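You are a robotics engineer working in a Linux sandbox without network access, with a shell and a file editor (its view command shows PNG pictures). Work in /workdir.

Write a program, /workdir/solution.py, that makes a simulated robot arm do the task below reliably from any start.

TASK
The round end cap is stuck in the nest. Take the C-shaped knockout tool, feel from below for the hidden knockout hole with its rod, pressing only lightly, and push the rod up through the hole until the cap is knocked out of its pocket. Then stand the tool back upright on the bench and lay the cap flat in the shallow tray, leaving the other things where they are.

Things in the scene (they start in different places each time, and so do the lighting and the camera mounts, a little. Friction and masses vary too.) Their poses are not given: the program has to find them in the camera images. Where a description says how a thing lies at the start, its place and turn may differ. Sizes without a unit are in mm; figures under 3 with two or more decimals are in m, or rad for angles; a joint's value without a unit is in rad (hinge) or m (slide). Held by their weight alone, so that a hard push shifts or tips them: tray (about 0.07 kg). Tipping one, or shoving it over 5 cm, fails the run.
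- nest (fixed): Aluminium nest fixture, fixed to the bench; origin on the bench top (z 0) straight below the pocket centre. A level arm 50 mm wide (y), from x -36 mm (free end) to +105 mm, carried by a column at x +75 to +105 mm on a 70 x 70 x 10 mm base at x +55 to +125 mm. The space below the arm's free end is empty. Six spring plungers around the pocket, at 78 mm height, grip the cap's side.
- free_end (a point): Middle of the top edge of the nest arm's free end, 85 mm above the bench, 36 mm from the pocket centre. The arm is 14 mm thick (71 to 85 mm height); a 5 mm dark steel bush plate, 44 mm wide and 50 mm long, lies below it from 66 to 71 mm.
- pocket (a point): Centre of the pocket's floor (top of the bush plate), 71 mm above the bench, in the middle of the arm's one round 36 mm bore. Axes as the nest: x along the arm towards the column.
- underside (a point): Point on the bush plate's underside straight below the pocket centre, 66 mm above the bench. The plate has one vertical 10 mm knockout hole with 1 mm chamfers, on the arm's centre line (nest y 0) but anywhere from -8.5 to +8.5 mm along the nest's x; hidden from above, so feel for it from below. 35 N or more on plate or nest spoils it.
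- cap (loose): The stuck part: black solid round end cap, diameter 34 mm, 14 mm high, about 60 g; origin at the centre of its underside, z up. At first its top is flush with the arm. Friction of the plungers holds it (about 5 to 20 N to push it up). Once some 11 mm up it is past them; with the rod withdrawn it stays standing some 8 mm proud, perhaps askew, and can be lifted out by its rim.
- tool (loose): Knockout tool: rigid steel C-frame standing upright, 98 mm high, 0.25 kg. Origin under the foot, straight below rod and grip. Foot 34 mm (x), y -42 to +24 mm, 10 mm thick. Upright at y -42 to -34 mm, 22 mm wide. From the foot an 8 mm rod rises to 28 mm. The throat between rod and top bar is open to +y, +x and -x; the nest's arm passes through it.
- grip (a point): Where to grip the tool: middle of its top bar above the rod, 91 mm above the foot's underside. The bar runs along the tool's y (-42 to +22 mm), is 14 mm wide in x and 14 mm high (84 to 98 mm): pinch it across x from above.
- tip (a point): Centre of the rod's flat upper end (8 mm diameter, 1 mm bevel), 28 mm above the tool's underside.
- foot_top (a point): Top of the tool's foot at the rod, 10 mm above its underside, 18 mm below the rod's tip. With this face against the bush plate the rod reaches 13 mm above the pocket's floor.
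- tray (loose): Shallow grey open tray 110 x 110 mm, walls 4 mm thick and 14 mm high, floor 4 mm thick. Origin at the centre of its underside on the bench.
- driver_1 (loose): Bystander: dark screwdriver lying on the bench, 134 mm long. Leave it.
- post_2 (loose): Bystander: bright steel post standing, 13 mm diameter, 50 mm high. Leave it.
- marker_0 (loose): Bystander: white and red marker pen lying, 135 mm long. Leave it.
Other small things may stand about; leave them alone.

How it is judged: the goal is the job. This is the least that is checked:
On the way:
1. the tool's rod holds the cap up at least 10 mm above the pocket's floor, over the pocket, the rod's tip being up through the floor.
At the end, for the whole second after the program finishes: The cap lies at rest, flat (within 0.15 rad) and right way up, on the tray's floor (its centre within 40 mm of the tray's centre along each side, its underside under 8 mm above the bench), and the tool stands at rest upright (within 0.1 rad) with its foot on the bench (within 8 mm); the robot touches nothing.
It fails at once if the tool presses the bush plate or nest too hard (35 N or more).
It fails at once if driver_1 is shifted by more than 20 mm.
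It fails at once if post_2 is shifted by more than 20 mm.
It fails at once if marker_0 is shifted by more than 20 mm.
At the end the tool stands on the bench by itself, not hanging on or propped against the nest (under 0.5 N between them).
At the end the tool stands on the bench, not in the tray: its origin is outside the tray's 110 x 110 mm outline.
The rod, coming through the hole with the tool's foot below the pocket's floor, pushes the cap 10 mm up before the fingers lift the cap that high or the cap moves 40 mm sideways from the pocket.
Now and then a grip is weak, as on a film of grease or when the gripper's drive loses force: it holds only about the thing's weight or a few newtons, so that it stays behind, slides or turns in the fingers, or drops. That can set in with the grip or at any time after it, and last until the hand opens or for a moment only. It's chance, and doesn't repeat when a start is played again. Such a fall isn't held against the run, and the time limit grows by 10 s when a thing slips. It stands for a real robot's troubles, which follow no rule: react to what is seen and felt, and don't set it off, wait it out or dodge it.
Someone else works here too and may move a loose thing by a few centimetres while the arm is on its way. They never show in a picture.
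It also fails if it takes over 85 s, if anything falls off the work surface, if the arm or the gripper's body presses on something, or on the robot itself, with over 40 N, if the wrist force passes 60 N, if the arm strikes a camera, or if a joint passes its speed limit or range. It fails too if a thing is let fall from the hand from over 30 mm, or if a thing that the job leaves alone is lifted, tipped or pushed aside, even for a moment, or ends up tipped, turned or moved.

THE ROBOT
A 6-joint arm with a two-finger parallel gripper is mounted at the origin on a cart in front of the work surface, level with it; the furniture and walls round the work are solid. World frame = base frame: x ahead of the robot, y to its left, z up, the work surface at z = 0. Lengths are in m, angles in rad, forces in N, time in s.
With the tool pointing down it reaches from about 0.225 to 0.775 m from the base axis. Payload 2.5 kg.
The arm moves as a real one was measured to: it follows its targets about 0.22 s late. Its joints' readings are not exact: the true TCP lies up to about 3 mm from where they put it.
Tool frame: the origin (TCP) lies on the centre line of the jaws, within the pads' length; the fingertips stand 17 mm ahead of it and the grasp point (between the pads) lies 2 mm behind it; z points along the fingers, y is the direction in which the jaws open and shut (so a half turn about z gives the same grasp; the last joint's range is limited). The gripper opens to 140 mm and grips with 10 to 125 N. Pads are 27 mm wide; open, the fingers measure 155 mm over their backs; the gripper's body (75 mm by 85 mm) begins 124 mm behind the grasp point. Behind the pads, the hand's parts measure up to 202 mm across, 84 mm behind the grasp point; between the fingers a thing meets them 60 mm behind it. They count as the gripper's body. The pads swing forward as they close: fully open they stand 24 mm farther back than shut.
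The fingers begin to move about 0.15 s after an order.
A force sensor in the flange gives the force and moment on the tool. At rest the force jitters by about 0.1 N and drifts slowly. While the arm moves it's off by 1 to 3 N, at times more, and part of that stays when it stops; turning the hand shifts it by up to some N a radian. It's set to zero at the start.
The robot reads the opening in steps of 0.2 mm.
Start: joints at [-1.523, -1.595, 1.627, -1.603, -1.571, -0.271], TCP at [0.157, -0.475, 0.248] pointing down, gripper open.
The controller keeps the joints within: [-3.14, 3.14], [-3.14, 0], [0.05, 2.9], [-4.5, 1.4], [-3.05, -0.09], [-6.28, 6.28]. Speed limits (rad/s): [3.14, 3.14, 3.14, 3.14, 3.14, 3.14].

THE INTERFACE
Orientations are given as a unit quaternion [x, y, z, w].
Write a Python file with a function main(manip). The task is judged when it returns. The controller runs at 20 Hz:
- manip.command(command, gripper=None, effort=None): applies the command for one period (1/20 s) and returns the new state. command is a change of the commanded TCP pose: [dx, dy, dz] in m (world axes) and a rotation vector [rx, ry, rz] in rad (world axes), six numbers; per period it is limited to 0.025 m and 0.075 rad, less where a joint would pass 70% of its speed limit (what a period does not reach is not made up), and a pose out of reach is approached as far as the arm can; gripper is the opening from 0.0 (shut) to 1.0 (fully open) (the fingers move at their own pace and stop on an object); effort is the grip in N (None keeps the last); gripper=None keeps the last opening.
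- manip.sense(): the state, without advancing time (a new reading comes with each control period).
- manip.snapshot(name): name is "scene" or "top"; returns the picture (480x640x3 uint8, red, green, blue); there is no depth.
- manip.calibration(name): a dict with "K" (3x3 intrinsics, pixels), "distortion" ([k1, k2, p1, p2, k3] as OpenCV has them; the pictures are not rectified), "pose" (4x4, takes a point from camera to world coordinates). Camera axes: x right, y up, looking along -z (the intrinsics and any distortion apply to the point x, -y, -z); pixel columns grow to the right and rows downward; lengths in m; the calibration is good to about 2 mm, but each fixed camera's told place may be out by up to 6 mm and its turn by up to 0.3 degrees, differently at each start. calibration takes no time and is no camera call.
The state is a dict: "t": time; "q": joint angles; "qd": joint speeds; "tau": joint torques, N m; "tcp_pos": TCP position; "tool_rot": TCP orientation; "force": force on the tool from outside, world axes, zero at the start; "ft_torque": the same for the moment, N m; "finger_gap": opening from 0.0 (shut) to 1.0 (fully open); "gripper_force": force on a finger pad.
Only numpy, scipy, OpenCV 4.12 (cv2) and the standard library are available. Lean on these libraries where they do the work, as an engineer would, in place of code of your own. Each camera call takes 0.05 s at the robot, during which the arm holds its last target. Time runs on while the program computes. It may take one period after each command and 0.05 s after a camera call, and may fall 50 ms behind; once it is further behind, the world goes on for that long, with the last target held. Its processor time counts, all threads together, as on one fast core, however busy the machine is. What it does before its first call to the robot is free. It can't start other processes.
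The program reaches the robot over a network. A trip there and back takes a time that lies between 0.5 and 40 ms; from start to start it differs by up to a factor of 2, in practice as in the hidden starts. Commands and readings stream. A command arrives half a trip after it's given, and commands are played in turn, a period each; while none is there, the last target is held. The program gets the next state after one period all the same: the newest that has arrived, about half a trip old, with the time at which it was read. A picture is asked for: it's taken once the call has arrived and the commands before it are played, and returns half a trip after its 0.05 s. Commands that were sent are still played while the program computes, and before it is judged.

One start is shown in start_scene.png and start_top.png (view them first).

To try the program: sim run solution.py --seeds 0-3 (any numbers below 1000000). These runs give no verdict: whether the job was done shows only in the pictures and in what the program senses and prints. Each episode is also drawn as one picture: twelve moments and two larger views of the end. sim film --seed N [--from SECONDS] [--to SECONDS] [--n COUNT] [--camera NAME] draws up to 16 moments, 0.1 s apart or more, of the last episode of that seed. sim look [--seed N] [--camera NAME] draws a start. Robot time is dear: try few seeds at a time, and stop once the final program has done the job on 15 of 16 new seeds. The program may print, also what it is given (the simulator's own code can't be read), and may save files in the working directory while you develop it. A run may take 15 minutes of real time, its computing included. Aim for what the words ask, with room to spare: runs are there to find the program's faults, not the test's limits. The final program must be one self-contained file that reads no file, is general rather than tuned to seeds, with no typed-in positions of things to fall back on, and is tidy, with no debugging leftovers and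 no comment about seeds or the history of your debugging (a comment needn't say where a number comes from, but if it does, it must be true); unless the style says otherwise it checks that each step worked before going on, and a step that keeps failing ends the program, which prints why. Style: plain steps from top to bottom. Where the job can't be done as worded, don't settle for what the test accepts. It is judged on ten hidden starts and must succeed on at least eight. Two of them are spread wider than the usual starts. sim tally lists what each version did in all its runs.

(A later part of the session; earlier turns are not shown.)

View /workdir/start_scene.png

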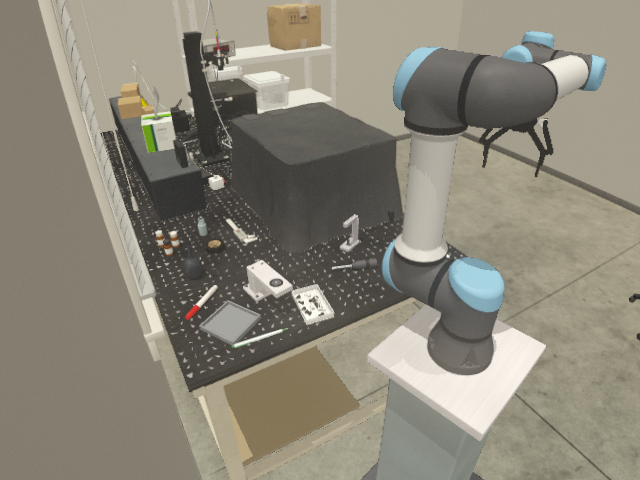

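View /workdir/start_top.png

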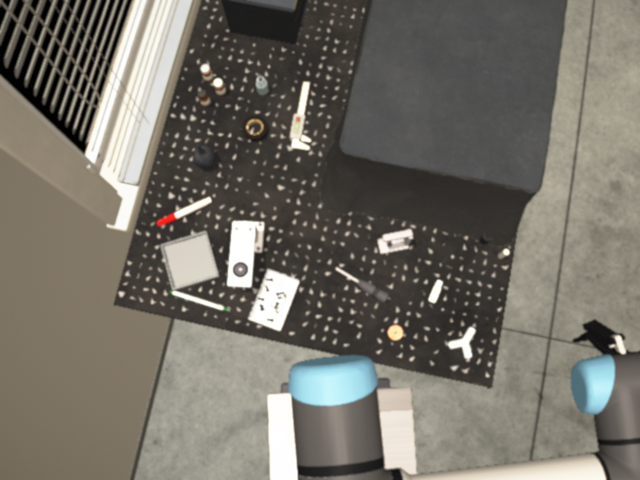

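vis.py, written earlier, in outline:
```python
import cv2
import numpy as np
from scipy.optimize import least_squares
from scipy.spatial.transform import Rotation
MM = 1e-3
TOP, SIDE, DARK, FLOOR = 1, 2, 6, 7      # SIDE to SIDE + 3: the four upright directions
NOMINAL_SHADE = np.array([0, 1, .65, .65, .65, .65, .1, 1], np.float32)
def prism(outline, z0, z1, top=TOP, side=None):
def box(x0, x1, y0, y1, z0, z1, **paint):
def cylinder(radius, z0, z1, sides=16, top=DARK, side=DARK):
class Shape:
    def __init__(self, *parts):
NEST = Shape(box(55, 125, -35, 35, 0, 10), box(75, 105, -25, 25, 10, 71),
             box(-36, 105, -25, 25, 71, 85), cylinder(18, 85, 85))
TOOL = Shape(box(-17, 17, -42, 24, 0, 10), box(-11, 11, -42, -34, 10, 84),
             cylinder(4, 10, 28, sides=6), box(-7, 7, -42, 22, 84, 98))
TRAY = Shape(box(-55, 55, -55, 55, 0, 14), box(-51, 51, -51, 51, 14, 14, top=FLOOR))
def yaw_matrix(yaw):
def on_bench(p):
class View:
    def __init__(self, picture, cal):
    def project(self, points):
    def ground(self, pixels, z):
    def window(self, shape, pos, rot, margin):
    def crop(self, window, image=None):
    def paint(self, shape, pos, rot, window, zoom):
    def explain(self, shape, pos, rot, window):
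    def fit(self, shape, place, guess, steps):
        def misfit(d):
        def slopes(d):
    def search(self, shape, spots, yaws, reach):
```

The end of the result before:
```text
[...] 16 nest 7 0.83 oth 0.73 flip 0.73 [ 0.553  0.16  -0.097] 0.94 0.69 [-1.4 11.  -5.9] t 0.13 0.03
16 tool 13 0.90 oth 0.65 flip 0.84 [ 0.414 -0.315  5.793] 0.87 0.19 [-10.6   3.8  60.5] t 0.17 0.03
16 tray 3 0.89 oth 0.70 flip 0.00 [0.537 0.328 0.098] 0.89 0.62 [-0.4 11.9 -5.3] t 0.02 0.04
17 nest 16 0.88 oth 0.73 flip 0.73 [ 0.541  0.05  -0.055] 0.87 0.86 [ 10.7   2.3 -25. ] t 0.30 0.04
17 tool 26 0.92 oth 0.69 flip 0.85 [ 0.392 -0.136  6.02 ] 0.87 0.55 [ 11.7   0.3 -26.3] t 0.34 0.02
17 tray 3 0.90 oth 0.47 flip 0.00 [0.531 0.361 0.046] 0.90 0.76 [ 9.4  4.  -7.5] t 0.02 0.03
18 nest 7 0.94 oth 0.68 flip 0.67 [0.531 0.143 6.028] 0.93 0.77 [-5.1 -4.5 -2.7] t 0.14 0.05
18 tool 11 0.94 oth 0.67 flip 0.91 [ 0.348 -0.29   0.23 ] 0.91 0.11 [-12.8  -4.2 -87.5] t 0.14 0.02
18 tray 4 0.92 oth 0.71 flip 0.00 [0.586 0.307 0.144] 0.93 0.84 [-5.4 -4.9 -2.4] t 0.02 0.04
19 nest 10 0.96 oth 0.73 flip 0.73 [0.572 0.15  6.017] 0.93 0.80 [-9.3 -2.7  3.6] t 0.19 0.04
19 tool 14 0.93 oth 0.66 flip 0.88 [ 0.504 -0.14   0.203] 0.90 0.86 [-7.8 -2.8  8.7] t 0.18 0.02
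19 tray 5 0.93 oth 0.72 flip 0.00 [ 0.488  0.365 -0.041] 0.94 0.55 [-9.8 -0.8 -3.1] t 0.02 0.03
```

```bash
cd /workdir; cat vis.py > ex.py; cat >> ex.py <<'E'

import pickle
LOG=[];PICS=[]
class Arm:
    def __init__(s,m):
        s.m=m; s.st=m.sense(); s.pos=np.array(s.st['tcp_pos']); s.rot=Rotation.from_quat(s.st['tool_rot']); s.tag=''
    def step(s,pos=None,rot=None,**k):
        pos=s.pos if pos is None else pos; rot=s.rot if rot is None else rot
        s.st=s.m.command(np.r_[pos-s.pos,(rot*s.rot.inv()).as_rotvec()],**k); s.pos,s.rot=np.array(pos),rot
        LOG.append((s.tag,s.pos.copy(),s.st))
    def wait(s,t,**k):
        for _ in range(round(t*20)): s.step(**k)
    def move(s,pos,yaw=None,v=.25,**k):
        rot=s.rot if yaw is None else Rotation.from_euler('z',yaw-np.pi/2)*Rotation.from_euler('x',np.pi)
        p0,r0=s.pos,s.rot; rv=(rot*r0.inv()).as_rotvec(); d=np.linalg.norm(pos-p0)
        T=max(1.5*d/v,1.5*np.linalg.norm(rv)/1.0,np.sqrt(6*d/1.0),.1); n=int(np.ceil(T*20))
        for i in range(1,n+1):
            u=i/n;u=u*u*(3-2*u); s.step(p0+(pos-p0)*u,Rotation.from_rotvec(rv*u)*r0,**k)
    def snap(s):
        PICS.append((s.tag,s.st,s.m.snapshot('top'),s.m.snapshot('scene')))
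    def touch(s,d,v,dist,thr=4):
        f0=s.st['force']
        for i in range(int(dist/v*20)):
            s.step(s.pos+d*v/20)
            if -(s.st['force']-f0)@d>thr: return np.array(s.st['tcp_pos'])
def main(m):
  try:
    T=View(m.snapshot('top'),m.calibration('top'));S=View(m.snapshot('scene'),m.calibration('scene'))
    def f(sh,w,r):
        p,_=T.fit(sh,on_bench,T.search(sh,T.bright_spots(w,sh.centre[2]),np.arange(24)*np.pi/12,r)[0][1],[.001,.001,.03])
        q,_=S.fit(sh,on_bench,p,[.001,.001,.03]); p=(p+q)/2; p[2]=(p[2]+np.pi)%(2*np.pi)-np.pi; return p
    n=f(NEST,16,18);t=f(TOOL,7,12); print(n,t)
    a=Arm(m)
    N=lambda x,y,z: np.r_[n[:2],0]+yaw_matrix(n[2])@np.array([x,y,z+91])*MM
    R=yaw_matrix(n[2])
    a.tag='hover';a.move(np.r_[t[:2],.2],t[2],gripper=.35,effort=100);a.wait(.5);a.snap()
    a.tag='hover2';a.move(np.r_[t[:2],.135]);a.wait(.5);a.snap()
    a.tag='down';a.move(np.r_[t[:2],.091],v=.1);a.wait(.5);a.snap()
    a.tag='close';a.wait(1.5,gripper=0);a.snap()
    a.tag='lift';a.move(np.r_[t[:2],.141],v=.1);a.wait(.7);a.snap()
    a.tag='carry';a.move(N(-65,-8,50),n[2]);a.wait(.7);a.snap()
    a.tag='tx';p=a.touch(R[:,0],.008,.045);print(R.T@(p-N(0,0,0)))
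    a.tag='bx';a.move(p-R[:,0]*.004);a.wait(.5)
    x0=(R.T@(p-N(0,0,0)))[0]*1000+40
    a.tag='in';a.move(N(x0-44,-8,30));a.move(N(x0,-8,30),v=.08);a.wait(.6);a.snap()
    a.tag='ty';p=a.touch(R[:,1],.008,.035);print(R.T@(p-N(0,0,0)))
    y0=(R.T@(p-N(0,0,0)))[1]*1000-9
    a.tag='by';a.move(N(x0-9,y0,30));a.wait(.6)
    a.tag='tz';p=a.touch(np.array([0,0,1.]),.005,.014);print(p and 0 if p is None else R.T@(p-N(0,0,0)))
    a.tag='hold';a.move(p);a.wait(1);a.snap()
    a.tag='slide'
    for i in range(100):
        fl=R.T@a.st['force']
        if i==0: f0=fl
        if abs(fl[0]-f0[0])>10: break
        a.step(a.pos+R[:,0]*.004/20)
    a.wait(.5)
  finally:
    pickle.dump((LOG,PICS,n,t,m.calibration('top'),m.calibration('scene')),open('/workdir/log.pkl','wb'))
E
sim run ex.py --seeds 0
cat > pl.py <<'E'
import pickle,numpy as np,cv2,sys
from vis import yaw_matrix
L,P,n,t,*_=pickle.load(open('log.pkl','rb'));R=yaw_matrix(n[2]);o=np.r_[n[:2],.091]
np.set_printoptions(suppress=True,linewidth=200,formatter={'float':'{:7.2f}'.format})
for i,(tag,c,s) in enumerate(L):
    if (tag in('hover','hover2','carry','down','in','lift') and i%4) or (tag in ('tx','ty','slide') and i%2): continue
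    print('%-6s %5.2f'%(tag,s['t']),R.T@(c-o)*1e3,R.T@(s['tcp_pos']-o)*1e3,R.T@s['force'],R.T@s['ft_torque']*10,'%.1f %.0f'%(s['finger_gap']*140,s['gripper_force']))
ims=[np.hstack([cv2.resize(a[130:380,160:520],None,fx=1.4,fy=1.4),cv2.resize(b[100:350,160:520],None,fx=1.4,fy=1.4)]) for _,_,a,b in P]
if len(ims)%2: ims.append(ims[0]*0)
cv2.imwrite('pics/a.png',np.vstack([np.hstack(ims[i:i+2]) for i in range(0,len(ims),2)])[...,::-1])
E
python3 pl.py > out.txt; wc out.txt; head -190 out.txt
```

```bash
cd /workdir; tail -n +191 out.txt
```

View /workdir/pics/a.png

```text
seed 0: ran (33.09 s, 0.53 s of it while the program computed)
  peaks (forces smoothed over 0.04 s; joint_speed as a share of its limit): {'wrist_N': 12.86, 'joint_speed': 0.29}
  printed:
    [ 0.51411064  0.16523042 -0.28953633] [ 0.45796082 -0.1353584   0.19697991]
    [-0.0396139  -0.00801648  0.04959935]
    [0.00023273 0.01385687 0.02964573]
    [-0.00891392  0.00476438  0.03808786]
seed 0 drawn, picture: /workdir/pics/film_21_0.png
1 run
  301  6008 37327 out.txt
hover   0.73 [-159.59 -715.04  157.15] [-159.78 -715.44  157.20] [  -0.09    0.03   -0.11] [   0.03   -0.03    0.00] 140.0 0
hover   0.93 [-155.31 -705.86  156.08] [-159.39 -714.62  157.10] [  -0.09   -0.47   -0.90] [  -0.63    0.15    0.01] 126.0 0
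hover   1.13 [-146.05 -686.00  153.75] [-155.87 -707.10  156.16] [  -0.31   -0.07   -0.60] [  -0.55    0.44    0.03] 76.0 0
hover   1.33 [-132.70 -657.36  150.39] [-147.66 -689.85  154.19] [  -1.16   -0.58   -0.19] [  -0.55    0.36   -0.11] 49.0 0
hover   1.53 [-116.13 -621.84  146.23] [-135.18 -663.57  151.16] [  -1.29   -0.38   -0.32] [  -0.50    0.48    0.04] 49.0 0
hover   1.73 [ -97.25 -581.33  141.48] [-119.25 -630.01  147.26] [   0.35    0.31   -0.41] [  -0.27    0.13   -0.03] 49.0 0
hover   1.93 [ -76.92 -537.74  136.38] [-100.80 -591.00  142.68] [   0.56    0.12    0.25] [  -0.06    0.12    0.05] 49.0 0
hover   2.13 [ -56.05 -492.96  131.13] [ -80.77 -548.48  137.67] [  -0.14    0.04    0.06] [   0.06    0.01    0.05] 49.0 0
hover   2.33 [ -35.50 -448.90  125.97] [ -60.07 -504.32  132.45] [   0.29    1.00   -0.41] [   0.04    0.00   -0.10] 49.0 0
hover   2.53 [ -16.17 -407.44  121.11] [ -39.59 -460.39  127.29] [  -1.39   -0.79    0.31] [   0.04   -0.04   -0.03] 49.0 0
hover   2.73 [   1.06 -370.49  116.78] [ -20.20 -418.56  122.39] [   0.91    0.44   -1.27] [   0.17   -0.27   -0.07] 49.0 0
hover   2.93 [  15.29 -339.96  113.20] [  -2.76 -380.69  117.99] [   0.98    0.78   -0.05] [   0.48   -0.39    0.00] 49.0 0
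hover   3.13 [  25.66 -317.73  110.60] [  11.88 -348.68  114.24] [   0.71   -0.31   -0.40] [   0.18   -0.40   -0.11] 49.0 0
hover   3.33 [  31.27 -305.70  109.19] [  22.88 -324.46  111.40] [   1.07    0.10   -0.53] [   0.56   -0.43   -0.08] 49.0 0
hover   3.53 [  32.01 -304.11  109.00] [  29.38 -309.98  109.73] [   0.90    0.82   -0.73] [   0.59   -0.39   -0.03] 49.0 0
hover   3.73 [  32.01 -304.11  109.00] [  31.50 -305.22  109.12] [   0.86    0.05   -0.76] [   0.13   -0.31   -0.10] 49.0 0
hover   3.93 [  32.01 -304.11  109.00] [  31.92 -304.30  109.02] [   0.55   -0.31   -0.74] [  -0.13   -0.16   -0.05] 49.0 0
hover2  4.30 [  32.01 -304.11   94.33] [  32.07 -304.14  108.31] [   0.95   -0.10    0.11] [  -0.06   -0.26   -0.06] 49.0 0
hover2  4.50 [  32.01 -304.11   65.45] [  32.26 -304.19   96.46] [   1.11   -0.03    0.58] [  -0.07   -0.31    0.00] 49.0 0
hover2  4.70 [  32.01 -304.11   45.09] [  32.34 -304.21   71.97] [   0.80   -0.23    0.53] [   0.16   -0.39    0.03] 49.0 0
hover2  4.90 [  32.01 -304.11   44.00] [  32.05 -304.13   51.65] [   1.09    0.15   -0.58] [   0.08   -0.26   -0.02] 49.0 0
hover2  5.10 [  32.01 -304.11   44.00] [  31.99 -304.11   45.39] [   0.66   -0.07   -0.15] [   0.04   -0.27    0.00] 49.0 0
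down    5.47 [  32.01 -304.11   43.36] [  32.00 -304.11   44.04] [   0.72   -0.18    0.32] [  -0.04   -0.41   -0.05] 49.0 0
down    5.67 [  32.01 -304.11   31.17] [  32.08 -304.13   42.79] [   1.27   -0.01    0.78] [   0.06   -0.35   -0.05] 49.0 0
down    5.88 [  32.01 -304.11   12.83] [  32.16 -304.15   33.21] [   1.42   -0.12    0.60] [   0.12   -0.42   -0.03] 49.0 0
down    6.08 [  32.01 -304.11    0.64] [  32.14 -304.15   17.14] [   0.69    0.71   -0.05] [   0.22   -0.26    0.02] 49.0 0
down    6.28 [  32.01 -304.11    0.00] [  31.98 -304.11    4.63] [   0.67    0.23   -0.36] [   0.16   -0.38   -0.02] 49.0 0
down    6.47 [  32.01 -304.11    0.00] [  31.98 -304.10    0.83] [   0.66    0.52    0.48] [   0.15   -0.39   -0.02] 49.0 0
close   6.85 [  32.01 -304.11    0.00] [  32.00 -304.11    0.03] [   0.94    0.35    0.33] [   0.18   -0.28   -0.05] 49.0 0
close   6.90 [  32.01 -304.11    0.00] [  32.01 -304.11    0.02] [   0.55    0.10    0.49] [   0.17   -0.20    0.02] 49.0 0
close   6.95 [  32.01 -304.11    0.00] [  32.01 -304.11    0.02] [   0.60    0.44    0.38] [   0.22   -0.25    0.03] 49.0 0
close   7.00 [  32.01 -304.11    0.00] [  32.01 -304.11    0.01] [   0.59    0.65    0.16] [   0.25   -0.24    0.02] 46.7 0
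close   7.05 [  32.01 -304.11    0.00] [  32.01 -304.11    0.01] [   0.83    0.23    0.23] [   0.20   -0.26    0.08] 35.0 0
close   7.10 [  32.01 -304.11    0.00] [  32.06 -304.08    0.02] [   1.72    1.22    1.62] [   1.04   -2.06    0.14] 22.5 0
close   7.15 [  32.01 -304.11    0.00] [  32.19 -304.09    0.12] [   1.37    0.46    0.87] [  -2.02    4.15   -0.63] 11.3 60
close   7.20 [  32.01 -304.11    0.00] [  32.11 -304.17    0.17] [  -0.10    0.75    3.18] [  -0.20    3.42   -0.18] 9.8 99
close   7.25 [  32.01 -304.11    0.00] [  32.09 -304.17    0.17] [   0.07    0.58    3.13] [  -0.17    3.00   -0.14] 9.8 99
close   7.30 [  32.01 -304.11    0.00] [  32.09 -304.16    0.17] [   0.19    0.76    3.28] [  -0.14    2.95   -0.16] 9.8 99
close   7.35 [  32.01 -304.11    0.00] [  32.09 -304.17    0.17] [   0.21    1.04    3.46] [  -0.05    3.04   -0.03] 9.8 99
close   7.40 [  32.01 -304.11    0.00] [  32.09 -304.17    0.18] [   0.22    0.59    3.32] [  -0.14    3.04   -0.02] 9.8 99
close   7.45 [  32.01 -304.11    0.00] [  32.09 -304.17    0.17] [   0.37    0.61    3.40] [  -0.19    2.95   -0.04] 9.8 99
close   7.50 [  32.01 -304.11    0.00] [  32.09 -304.17    0.17] [   0.29    0.47    3.32] [  -0.16    2.99   -0.11] 9.8 99
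close   7.55 [  32.01 -304.11    0.00] [  32.09 -304.17    0.17] [   0.09    0.67    3.46] [  -0.22    2.94   -0.10] 9.8 99
close   7.60 [  32.01 -304.11    0.00] [  32.09 -304.17    0.18] [   0.13    0.58    3.35] [  -0.13    2.93   -0.02] 9.8 99
close   7.65 [  32.01 -304.11    0.00] [  32.09 -304.17    0.17] [   0.24    0.58    3.37] [  -0.13    3.01   -0.02] 9.8 99
close   7.70 [  32.01 -304.11    0.00] [  32.09 -304.17    0.17] [   0.15    0.57    3.36] [  -0.08    3.02   -0.04] 9.8 99
close   7.75 [  32.01 -304.11    0.00] [  32.09 -304.17    0.17] [   0.08    0.70    3.09] [  -0.05    3.06   -0.14] 9.8 99
close   7.80 [  32.01 -304.11    0.00] [  32.10 -304.17    0.18] [   0.31    0.85    3.24] [  -0.12    3.04   -0.14] 9.8 99
close   7.85 [  32.01 -304.11    0.00] [  32.09 -304.17    0.18] [   0.13    0.60    3.14] [  -0.17    2.91   -0.12] 9.8 99
close   7.90 [  32.01 -304.11    0.00] [  32.09 -304.17    0.17] [   0.05    0.76    3.12] [  -0.11    3.00   -0.10] 9.8 99
close   7.95 [  32.01 -304.11    0.00] [  32.09 -304.16    0.17] [   0.28    0.82    3.22] [  -0.14    2.94   -0.08] 9.8 99
close   8.00 [  32.01 -304.11    0.00] [  32.10 -304.18    0.18] [   0.17    0.85    3.27] [  -0.12    2.99   -0.07] 9.8 99
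close   8.05 [  32.01 -304.11    0.00] [  32.09 -304.17    0.17] [   0.23    0.94    3.10] [  -0.10    3.01   -0.14] 9.8 99
close   8.10 [  32.01 -304.11    0.00] [  32.09 -304.17    0.17] [   0.33    1.07    3.43] [  -0.17    2.93   -0.08] 9.8 99
close   8.15 [  32.01 -304.11    0.00] [  32.09 -304.17    0.17] [   0.17    0.94    3.37] [  -0.08    3.01   -0.12] 9.8 99
close   8.20 [  32.01 -304.11    0.00] [  32.09 -304.17    0.17] [   0.37    0.68    3.20] [  -0.05    2.96   -0.08] 9.8 99
close   8.25 [  32.01 -304.11    0.00] [  32.09 -304.17    0.17] [   0.25    0.63    3.53] [  -0.06    2.96   -0.13] 9.8 99
close   8.30 [  32.01 -304.11    0.00] [  32.10 -304.17    0.18] [   0.38    0.82    3.08] [  -0.22    3.02   -0.08] 9.8 99
lift    8.62 [  32.01 -304.11    5.20] [  32.05 -304.17    0.22] [   0.62   -0.06    0.77] [  -1.70    1.90   -0.09] 9.8 99
lift    8.82 [  32.01 -304.11   22.50] [  31.74 -304.03    4.55] [   0.72    0.44   -3.91] [   0.53   -0.00    0.09] 9.8 99
lift    9.03 [  32.01 -304.11   41.23] [  31.90 -304.07   18.77] [   0.66   -0.45   -2.93] [   0.35    0.10   -0.01] 9.8 99
lift    9.22 [  32.01 -304.11   50.00] [  32.05 -304.11   36.13] [   0.41   -0.34   -2.91] [   0.41    0.09   -0.12] 9.8 99
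lift    9.43 [  32.01 -304.11   50.00] [  32.01 -304.10   46.66] [   0.64   -0.05   -2.60] [   0.38    0.08   -0.03] 9.8 99
lift    9.62 [  32.01 -304.11   50.00] [  31.89 -304.07   49.24] [   1.17    0.10   -2.77] [   0.41    0.02   -0.03] 9.8 99
lift    9.82 [  32.01 -304.11   50.00] [  31.86 -304.06   49.70] [   1.21   -0.49   -3.16] [   0.35   -0.10   -0.04] 9.8 99
carry  10.19 [  31.23 -301.73   50.00] [  31.84 -304.05   49.79] [   1.20   -0.21   -2.70] [   0.17   -0.07   -0.06] 9.8 99
carry  10.39 [  25.52 -284.29   50.00] [  30.96 -301.33   49.78] [   1.02   -0.32   -3.36] [  -0.50   -0.32   -0.02] 9.8 99
carry  10.59 [  15.39 -253.38   50.00] [  26.38 -286.98   49.78] [   1.70   -0.46   -2.23] [  -0.56   -0.67   -0.12] 9.8 99
carry  10.79 [   2.21 -213.15   50.00] [  17.65 -259.45   49.81] [   1.05   -2.17   -2.45] [  -0.45   -0.63   -0.14] 9.8 99
carry  10.99 [ -12.67 -167.73   50.00] [   5.68 -221.81   49.85] [   2.37   -0.47   -3.04] [   0.06   -0.84   -0.11] 9.8 99
carry  11.19 [ -27.89 -121.28   50.00] [  -8.41 -178.09   49.83] [   1.83   -0.10   -3.14] [   0.22   -0.88    0.00] 9.8 99
carry  11.39 [ -42.09  -77.94   50.00] [ -23.29 -132.43   49.83] [   3.76   -0.77   -2.93] [   0.49   -1.10   -0.06] 9.8 99
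carry  11.59 [ -53.91  -41.85   50.00] [ -37.65  -88.92   49.84] [   3.55   -0.25   -2.08] [   0.67   -1.13   -0.04] 9.8 99
carry  11.79 [ -62.00  -17.15   50.00] [ -50.13  -51.64   49.85] [   4.62   -0.90   -2.84] [   1.05   -1.26   -0.00] 9.8 99
carry  11.99 [ -65.00   -8.00   50.00] [ -59.32  -24.68   49.84] [   5.14   -0.58   -2.85] [   1.18   -1.27    0.07] 9.8 99
carry  12.19 [ -65.00   -8.00   50.00] [ -63.84  -11.75   49.81] [   5.33   -1.02   -3.14] [   0.87   -1.54    0.01] 9.8 99
carry  12.39 [ -65.00   -8.00   50.00] [ -64.92   -8.70   49.80] [   4.91   -1.06   -2.39] [   0.21   -1.64    0.09] 9.8 99
carry  12.59 [ -65.00   -8.00   50.00] [ -65.11   -8.15   49.80] [   5.11   -0.96   -2.65] [   0.24   -1.84    0.06] 9.8 99
tx     12.97 [ -64.20   -8.00   50.00] [ -65.14   -8.05   49.80] [   5.41   -1.21   -2.40] [   0.20   -1.79    0.07] 9.8 99
tx     13.07 [ -63.40   -8.00   50.00] [ -64.95   -8.08   49.80] [   5.66   -0.80   -2.47] [   0.24   -1.78    0.10] 9.8 99
tx     13.17 [ -62.60   -8.00   50.00] [ -64.49   -8.05   49.81] [   5.12   -0.86   -2.31] [   0.12   -1.70    0.10] 9.8 99
tx     13.27 [ -61.80   -8.00   50.00] [ -63.84   -8.04   49.80] [   5.05   -1.26   -2.80] [   0.14   -1.71    0.03] 9.8 99
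tx     13.37 [ -61.00   -8.00   50.00] [ -63.10   -8.05   49.80] [   4.79   -1.34   -2.48] [  -0.01   -1.51   -0.00] 9.8 99
tx     13.47 [ -60.20   -8.00   50.00] [ -62.33   -8.04   49.80] [   4.33   -1.05   -2.66] [   0.12   -1.39    0.02] 9.8 99
tx     13.57 [ -59.40   -8.00   50.00] [ -61.54   -8.04   49.81] [   4.31   -1.11   -2.66] [   0.09   -1.57    0.01] 9.8 99
tx     13.67 [ -58.60   -8.00   50.00] [ -60.74   -8.04   49.81] [   5.07   -1.17   -2.80] [   0.14   -1.65   -0.05] 9.8 99
tx     13.77 [ -57.80   -8.00   50.00] [ -59.94   -8.04   49.80] [   5.11   -1.11   -2.66] [   0.22   -1.68    0.07] 9.8 99
tx     13.87 [ -57.00   -8.00   50.00] [ -59.14   -8.05   49.80] [   4.74   -1.05   -2.36] [   0.22   -1.61    0.02] 9.8 99
tx     13.97 [ -56.20   -8.00   50.00] [ -58.34   -8.05   49.80] [   4.29   -1.14   -2.29] [   0.24   -1.46    0.05] 9.8 99
tx     14.07 [ -55.40   -8.00   50.00] [ -57.54   -8.05   49.80] [   4.56   -0.68   -2.51] [   0.28   -1.44    0.06] 9.8 99
tx     14.17 [ -54.60   -8.00   50.00] [ -56.74   -8.05   49.80] [   4.61   -0.67   -2.30] [   0.24   -1.59   -0.01] 9.8 99
tx     14.27 [ -53.80   -8.00   50.00] [ -55.95   -8.04   49.80] [   4.39   -1.35   -2.44] [   0.17   -1.52    0.03] 9.8 99
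tx     14.37 [ -53.00   -8.00   50.00] [ -55.14   -8.05   49.80] [   4.58   -1.02   -2.53] [   0.14   -1.66    0.05] 9.8 99
tx     14.47 [ -52.20   -8.00   50.00] [ -54.35   -8.04   49.80] [   5.08   -1.31   -2.47] [   0.13   -1.68    0.12] 9.8 99
tx     14.57 [ -51.40   -8.00   50.00] [ -53.55   -8.04   49.80] [   4.88   -1.49   -2.39] [   0.08   -1.60    0.07] 9.8 99
tx     14.67 [ -50.60   -8.00   50.00] [ -52.74   -8.05   49.80] [   5.02   -1.22   -2.71] [   0.17   -1.64   -0.02] 9.8 99
tx     14.77 [ -49.80   -8.00   50.00] [ -51.94   -8.05   49.80] [   5.07   -0.88   -2.77] [   0.15   -1.66   -0.00] 9.8 99
tx     14.87 [ -49.00   -8.00   50.00] [ -51.15   -8.04   49.79] [   4.83   -1.15   -2.97] [   0.06   -1.58    0.03] 9.8 99
tx     14.97 [ -48.20   -8.00   50.00] [ -50.34   -8.05   49.79] [   4.92   -1.17   -2.56] [   0.10   -1.70   -0.04] 9.8 99
tx     15.07 [ -47.40   -8.00   50.00] [ -49.54   -8.04   49.80] [   4.76   -1.09   -2.62] [   0.12   -1.62   -0.00] 9.8 99
tx     15.17 [ -46.60   -8.00   50.00] [ -48.74   -8.05   49.80] [   4.33   -1.30   -2.49] [   0.02   -1.60   -0.01] 9.8 99
tx     15.27 [ -45.80   -8.00   50.00] [ -47.95   -8.04   49.80] [   4.91   -1.34   -2.45] [   0.10   -1.60    0.00] 9.8 99
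tx     15.37 [ -45.00   -8.00   50.00] [ -47.14   -8.04   49.80] [   4.83   -1.27   -2.92] [   0.08   -1.70    0.06] 9.8 99
tx     15.47 [ -44.20   -8.00   50.00] [ -46.34   -8.05   49.79] [   4.80   -1.34   -2.89] [   0.08   -1.52    0.05] 9.8 99
tx     15.57 [ -43.40   -8.00   50.00] [ -45.54   -8.04   49.80] [   5.11   -1.43   -2.85] [   0.01   -1.62   -0.01] 9.8 99
tx     15.67 [ -42.60   -8.00   50.00] [ -44.75   -8.04   49.79] [   5.46   -1.01   -3.14] [   0.21   -1.73    0.12] 9.8 99
tx     15.77 [ -41.80   -8.00   50.00] [ -43.95   -8.04   49.80] [   5.41   -0.94   -2.69] [   0.22   -1.77    0.07] 9.8 99
tx     15.87 [ -41.00   -8.00   50.00] [ -43.15   -8.05   49.79] [   4.78   -0.63   -2.78] [   0.20   -1.60    0.03] 9.8 99
tx     15.97 [ -40.20   -8.00   50.00] [ -42.34   -8.04   49.80] [   4.89   -0.46   -2.89] [   0.34   -1.58    0.10] 9.8 99
tx     16.07 [ -39.40   -8.00   50.00] [ -41.54   -8.04   49.80] [   5.06   -0.89   -2.90] [   0.32   -1.68    0.07] 9.8 99
tx     16.17 [ -38.60   -8.00   50.00] [ -40.74   -8.05   49.79] [   4.85   -0.85   -2.76] [   0.29   -1.54    0.06] 9.8 99
tx     16.27 [ -37.80   -8.00   50.00] [ -40.08   -8.04   49.74] [   3.23   -1.20   -2.10] [   0.22    5.14   -0.04] 9.8 99
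tx     16.37 [ -37.00   -8.00   50.00] [ -39.61   -8.02   49.60] [   0.59   -1.29   -1.70] [   0.10   14.09   -0.09] 9.8 98
bx     16.42 [ -38.03   -8.00   49.94] [ -39.38   -8.01   49.53] [  -0.49   -1.42   -1.73] [   0.05   18.68   -0.11] 9.8 98
bx     16.47 [ -40.31   -8.01   49.80] [ -39.15   -8.00   49.46] [  -1.60   -1.13   -1.50] [   0.10   22.95   -0.09] 9.8 98
bx     16.52 [ -42.58   -8.01   49.66] [ -39.06   -7.99   49.39] [  -1.78   -0.80   -1.35] [   0.07   24.23   -0.05] 9.8 98
bx     16.57 [ -43.61   -8.02   49.60] [ -39.26   -7.95   49.36] [   0.01   -0.49   -2.15] [   0.48   18.68   -0.06] 9.8 98
bx     16.62 [ -43.61   -8.02   49.60] [ -39.77   -7.99   49.36] [   2.56   -0.82   -3.28] [   0.92    8.03   -0.06] 9.8 98
bx     16.67 [ -43.61   -8.02   49.60] [ -40.42   -8.02   49.45] [   5.00   -0.70   -2.69] [   0.31   -1.98    0.13] 9.8 99
bx     16.72 [ -43.61   -8.02   49.60] [ -41.22   -8.03   49.53] [   4.68   -0.43   -2.87] [   0.24   -1.55    0.06] 9.8 99
bx     16.77 [ -43.61   -8.02   49.60] [ -42.00   -8.04   49.50] [   4.92   -1.07   -3.06] [   0.22   -1.50    0.03] 9.8 99
bx     16.82 [ -43.61   -8.02   49.60] [ -42.58   -8.04   49.48] [   5.42   -0.83   -3.10] [   0.21   -1.52    0.13] 9.8 99
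bx     16.87 [ -43.61   -8.02   49.60] [ -42.98   -8.05   49.46] [   5.54   -0.86   -2.88] [   0.18   -1.63    0.06] 9.8 99
bx     16.92 [ -43.61   -8.02   49.60] [ -43.25   -8.05   49.44] [   5.67   -1.11   -2.78] [   0.20   -1.85   -0.04] 9.8 99
bx     16.97 [ -43.61   -8.02   49.60] [ -43.43   -8.05   49.43] [   5.53   -1.45   -2.98] [   0.12   -1.85   -0.02] 9.8 99
bx     17.02 [ -43.61   -8.02   49.60] [ -43.55   -8.05   49.42] [   5.75   -1.12   -2.82] [   0.14   -1.83   -0.01] 9.8 99
bx     17.07 [ -43.61   -8.02   49.60] [ -43.63   -8.06   49.41] [   5.76   -1.31   -2.78] [   0.13   -1.92    0.05] 9.8 99
in     17.17 [ -43.61   -8.01   45.71] [ -43.70   -8.06   49.40] [   5.66   -1.26   -2.44] [   0.10   -1.86    0.09] 9.8 99
in     17.37 [ -43.61   -8.00   31.09] [ -43.67   -8.02   45.48] [   5.57   -1.43   -2.31] [  -0.02   -1.90    0.11] 9.8 99
in     17.57 [ -39.99   -8.00   30.00] [ -43.72   -8.07   34.85] [   4.70   -0.41   -4.14] [   0.29   -1.47    0.01] 9.8 99
in     17.77 [ -27.38   -8.00   30.00] [ -40.42   -8.03   30.76] [   4.07   -0.93   -2.89] [   0.24   -0.90    0.05] 9.8 99
in     17.97 [ -12.19   -8.00   30.00] [ -29.99   -8.00   30.03] [   4.86   -0.75   -2.06] [   0.25   -1.59    0.04] 9.8 99
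in     18.17 [  -1.30   -8.00   30.00] [ -16.06   -7.99   29.88] [   5.18   -0.95   -3.31] [   0.12   -1.87    0.10] 9.8 99
in     18.37 [   0.39   -8.00   30.00] [  -4.85   -8.03   29.84] [   5.24   -1.63   -2.08] [  -0.01   -2.29    0.01] 9.8 99
in     18.57 [   0.39   -8.00   30.00] [  -0.75   -8.05   29.76] [   5.09   -0.87   -2.11] [   0.11   -1.91    0.02] 9.8 99
in     18.77 [   0.39   -8.00   30.00] [   0.06   -8.04   29.78] [   4.69   -1.02   -2.73] [   0.26   -1.67    0.04] 9.8 99
ty     19.14 [   0.39   -7.20   30.00] [   0.22   -8.04   29.78] [   4.85   -1.24   -2.81] [   0.05   -1.68    0.03] 9.8 99
ty     19.24 [   0.39   -6.40   30.00] [   0.21   -7.84   29.78] [   4.70   -0.95   -2.58] [   0.07   -1.66    0.01] 9.8 99
ty     19.34 [   0.39   -5.60   30.00] [   0.22   -7.38   29.78] [   4.79   -1.20   -3.11] [   0.16   -1.63    0.04] 9.8 99
ty     19.44 [   0.39   -4.80   30.00] [   0.23   -6.73   29.79] [   4.94   -1.13   -3.01] [   0.09   -1.63    0.06] 9.8 99
ty     19.54 [   0.39   -4.00   30.00] [   0.23   -5.99   29.79] [   5.38   -1.14   -2.52] [   0.27   -1.72    0.15] 9.8 99
ty     19.64 [   0.39   -3.20   30.00] [   0.23   -5.22   29.78] [   5.12   -0.47   -2.31] [   0.20   -1.83    0.02] 9.8 99
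ty     19.74 [   0.39   -2.40   30.00] [   0.23   -4.44   29.78] [   5.05   -1.13   -2.27] [   0.20   -1.84    0.11] 9.8 99
ty     19.84 [   0.39   -1.60   30.00] [   0.23   -3.64   29.78] [   5.23   -1.05   -2.68] [   0.14   -1.81   -0.00] 9.8 99
ty     19.94 [   0.39   -0.80   30.00] [   0.23   -2.84   29.78] [   5.14   -1.12   -2.49] [   0.10   -1.75    0.04] 9.8 99
ty     20.04 [   0.39   -0.00   30.00] [   0.23   -2.03   29.78] [   5.01   -1.01   -2.21] [   0.26   -1.75    0.04] 9.8 99
ty     20.14 [   0.39    0.80   30.00] [   0.23   -1.24   29.78] [   5.16   -1.20   -2.42] [   0.27   -1.80    0.04] 9.8 99
ty     20.24 [   0.39    1.60   30.00] [   0.23   -0.44   29.78] [   5.13   -1.25   -2.56] [   0.12   -1.80   -0.05] 9.8 99
ty     20.34 [   0.39    2.40   30.00] [   0.23    0.36   29.78] [   5.54   -1.57   -2.57] [   0.09   -1.74    0.10] 9.8 99
ty     20.44 [   0.39    3.20   30.00] [   0.23    1.16   29.78] [   5.74   -1.22   -2.69] [   0.12   -1.88    0.03] 9.8 99
ty     20.54 [   0.39    4.00   30.00] [   0.23    1.96   29.78] [   5.80   -1.43   -2.54] [   0.15   -1.97    0.00] 9.8 99
ty     20.64 [   0.39    4.80   30.00] [   0.23    2.76   29.78] [   6.05   -1.58   -2.98] [   0.13   -1.95    0.03] 9.8 99
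ty     20.74 [   0.39    5.60   30.00] [   0.23    3.56   29.78] [   5.38   -1.31   -2.89] [   0.16   -1.91    0.02] 9.8 99
ty     20.84 [   0.39    6.40   30.00] [   0.23    4.36   29.78] [   5.56   -1.53   -2.44] [   0.06   -1.86    0.00] 9.8 99
ty     20.94 [   0.39    7.20   30.00] [   0.23    5.16   29.78] [   5.18   -1.62   -2.89] [   0.14   -1.81    0.01] 9.8 99
ty     21.04 [   0.39    8.00   30.00] [   0.23    5.96   29.78] [   5.10   -1.46   -2.62] [   0.09   -1.74    0.00] 9.8 99
ty     21.14 [   0.39    8.80   30.00] [   0.24    6.76   29.78] [   5.09   -1.23   -2.41] [   0.12   -1.81    0.00] 9.8 99
ty     21.24 [   0.39    9.60   30.00] [   0.23    7.56   29.78] [   5.29   -1.39   -2.21] [   0.15   -1.83    0.10] 9.8 99
ty     21.34 [   0.39   10.40   30.00] [   0.23    8.36   29.78] [   5.09   -1.22   -2.28] [   0.13   -1.76    0.03] 9.8 99
ty     21.44 [   0.39   11.20   30.00] [   0.23    9.16   29.78] [   4.97   -0.85   -2.30] [   0.27   -1.62    0.09] 9.8 99
ty     21.54 [   0.39   12.00   30.00] [   0.23    9.96   29.77] [   5.05   -1.04   -2.68] [   0.18   -1.77    0.05] 9.8 99
ty     21.64 [   0.39   12.80   30.00] [   0.23   10.76   29.78] [   5.23   -0.86   -3.22] [   0.14   -1.72    0.10] 9.8 99
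ty     21.74 [   0.39   13.60   30.00] [   0.23   11.56   29.78] [   5.29   -1.06   -2.96] [   0.35   -1.68    0.09] 9.8 99
ty     21.84 [   0.39   14.40   30.00] [   0.23   12.36   29.78] [   5.54   -0.74   -2.57] [   0.29   -1.83    0.02] 9.8 99
ty     21.94 [   0.39   15.20   30.00] [   0.24   13.15   29.78] [   5.31   -0.93   -2.33] [   0.21   -1.90    0.00] 9.8 99
ty     22.04 [   0.39   16.00   30.00] [   0.23   13.70   29.71] [   5.15   -4.24   -2.97] [ -10.93   -1.98    0.30] 9.8 99
by     22.14 [  -0.28   15.54   30.00] [   0.23   14.01   29.58] [   5.42   -7.78   -3.40] [ -23.84   -1.95    0.50] 9.8 99
by     22.19 [  -1.95   13.41   30.00] [   0.24   14.16   29.51] [   5.39   -9.36   -3.73] [ -29.80   -2.07    0.58] 9.8 99
by     22.24 [  -4.11   10.63   30.00] [   0.19   14.22   29.47] [   5.68   -9.87   -3.66] [ -31.75   -3.78    0.68] 9.8 99
by     22.29 [  -6.28    7.85   30.00] [   0.02   14.04   29.53] [   6.89   -8.08   -2.93] [ -25.14   -6.98    0.90] 9.8 99
by     22.34 [  -7.95    5.71   30.00] [  -0.72   13.66   29.62] [   6.35   -3.40   -2.77] [  -9.71   -4.17    0.42] 9.8 99
by     22.39 [  -8.61    4.86   30.00] [  -2.00   12.93   29.69] [   5.32   -0.17   -2.70] [   1.31   -1.87    0.04] 9.8 99
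by     22.44 [  -8.61    4.86   30.00] [  -3.41   11.40   29.75] [   5.46   -0.53   -2.72] [   0.33   -1.91    0.10] 9.8 99
by     22.49 [  -8.61    4.86   30.00] [  -4.84    9.69   29.77] [   5.06   -1.05   -2.87] [  -0.05   -1.54    0.08] 9.8 99
by     22.54 [  -8.61    4.86   30.00] [  -6.03    8.22   29.79] [   5.51   -1.13   -2.85] [  -0.22   -1.51   -0.02] 9.8 99
by     22.59 [  -8.61    4.86   30.00] [  -6.90    7.13   29.82] [   5.15   -1.21   -2.30] [  -0.19   -1.52    0.03] 9.8 99
by     22.64 [  -8.61    4.86   30.00] [  -7.49    6.36   29.85] [   5.11   -1.31   -2.89] [  -0.09   -1.58   -0.03] 9.8 99
by     22.69 [  -8.61    4.86   30.00] [  -7.94    5.82   29.82] [   5.40   -1.10   -2.84] [   0.03   -1.71    0.11] 9.8 99
by     22.74 [  -8.61    4.86   30.00] [  -8.23    5.47   29.81] [   5.68   -1.05   -2.80] [   0.16   -1.73    0.05] 9.8 99
by     22.79 [  -8.61    4.86   30.00] [  -8.42    5.24   29.80] [   5.70   -0.62   -3.05] [   0.13   -1.90    0.14] 9.8 99
by     22.84 [  -8.61    4.86   30.00] [  -8.54    5.09   29.80] [   5.74   -0.49   -2.80] [   0.31   -1.81    0.11] 9.8 99
by     22.89 [  -8.61    4.86   30.00] [  -8.62    4.99   29.80] [   5.71   -0.21   -2.59] [   0.37   -1.89    0.11] 9.8 99
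by     22.94 [  -8.61    4.86   30.00] [  -8.68    4.92   29.79] [   5.62   -0.37   -2.64] [   0.33   -1.86    0.15] 9.8 99
by     22.99 [  -8.61    4.86   30.00] [  -8.71    4.88   29.78] [   5.60   -0.45   -2.71] [   0.33   -1.88    0.08] 9.8 99
tz     23.04 [  -8.61    4.86   30.25] [  -8.72    4.86   29.80] [   5.81   -0.52   -2.62] [   0.36   -1.82    0.13] 9.8 99
tz     23.09 [  -8.61    4.86   30.50] [  -8.74    4.84   29.79] [   5.82   -0.71   -2.70] [   0.34   -1.93    0.08] 9.8 99
tz     23.14 [  -8.61    4.86   30.75] [  -8.75    4.83   29.81] [   5.66   -0.52   -2.89] [   0.32   -1.93    0.13] 9.8 99
tz     23.19 [  -8.61    4.86   31.00] [  -8.77    4.82   29.89] [   5.45   -0.78   -2.62] [   0.27   -1.82    0.05] 9.8 99
tz     23.24 [  -8.61    4.86   31.25] [  -8.78    4.82   30.01] [   5.38   -0.89   -2.57] [   0.35   -1.87    0.13] 9.8 99
tz     23.29 [  -8.61    4.86   31.50] [  -8.78    4.81   30.19] [   5.43   -0.41   -2.69] [   0.35   -1.78    0.03] 9.8 99
```

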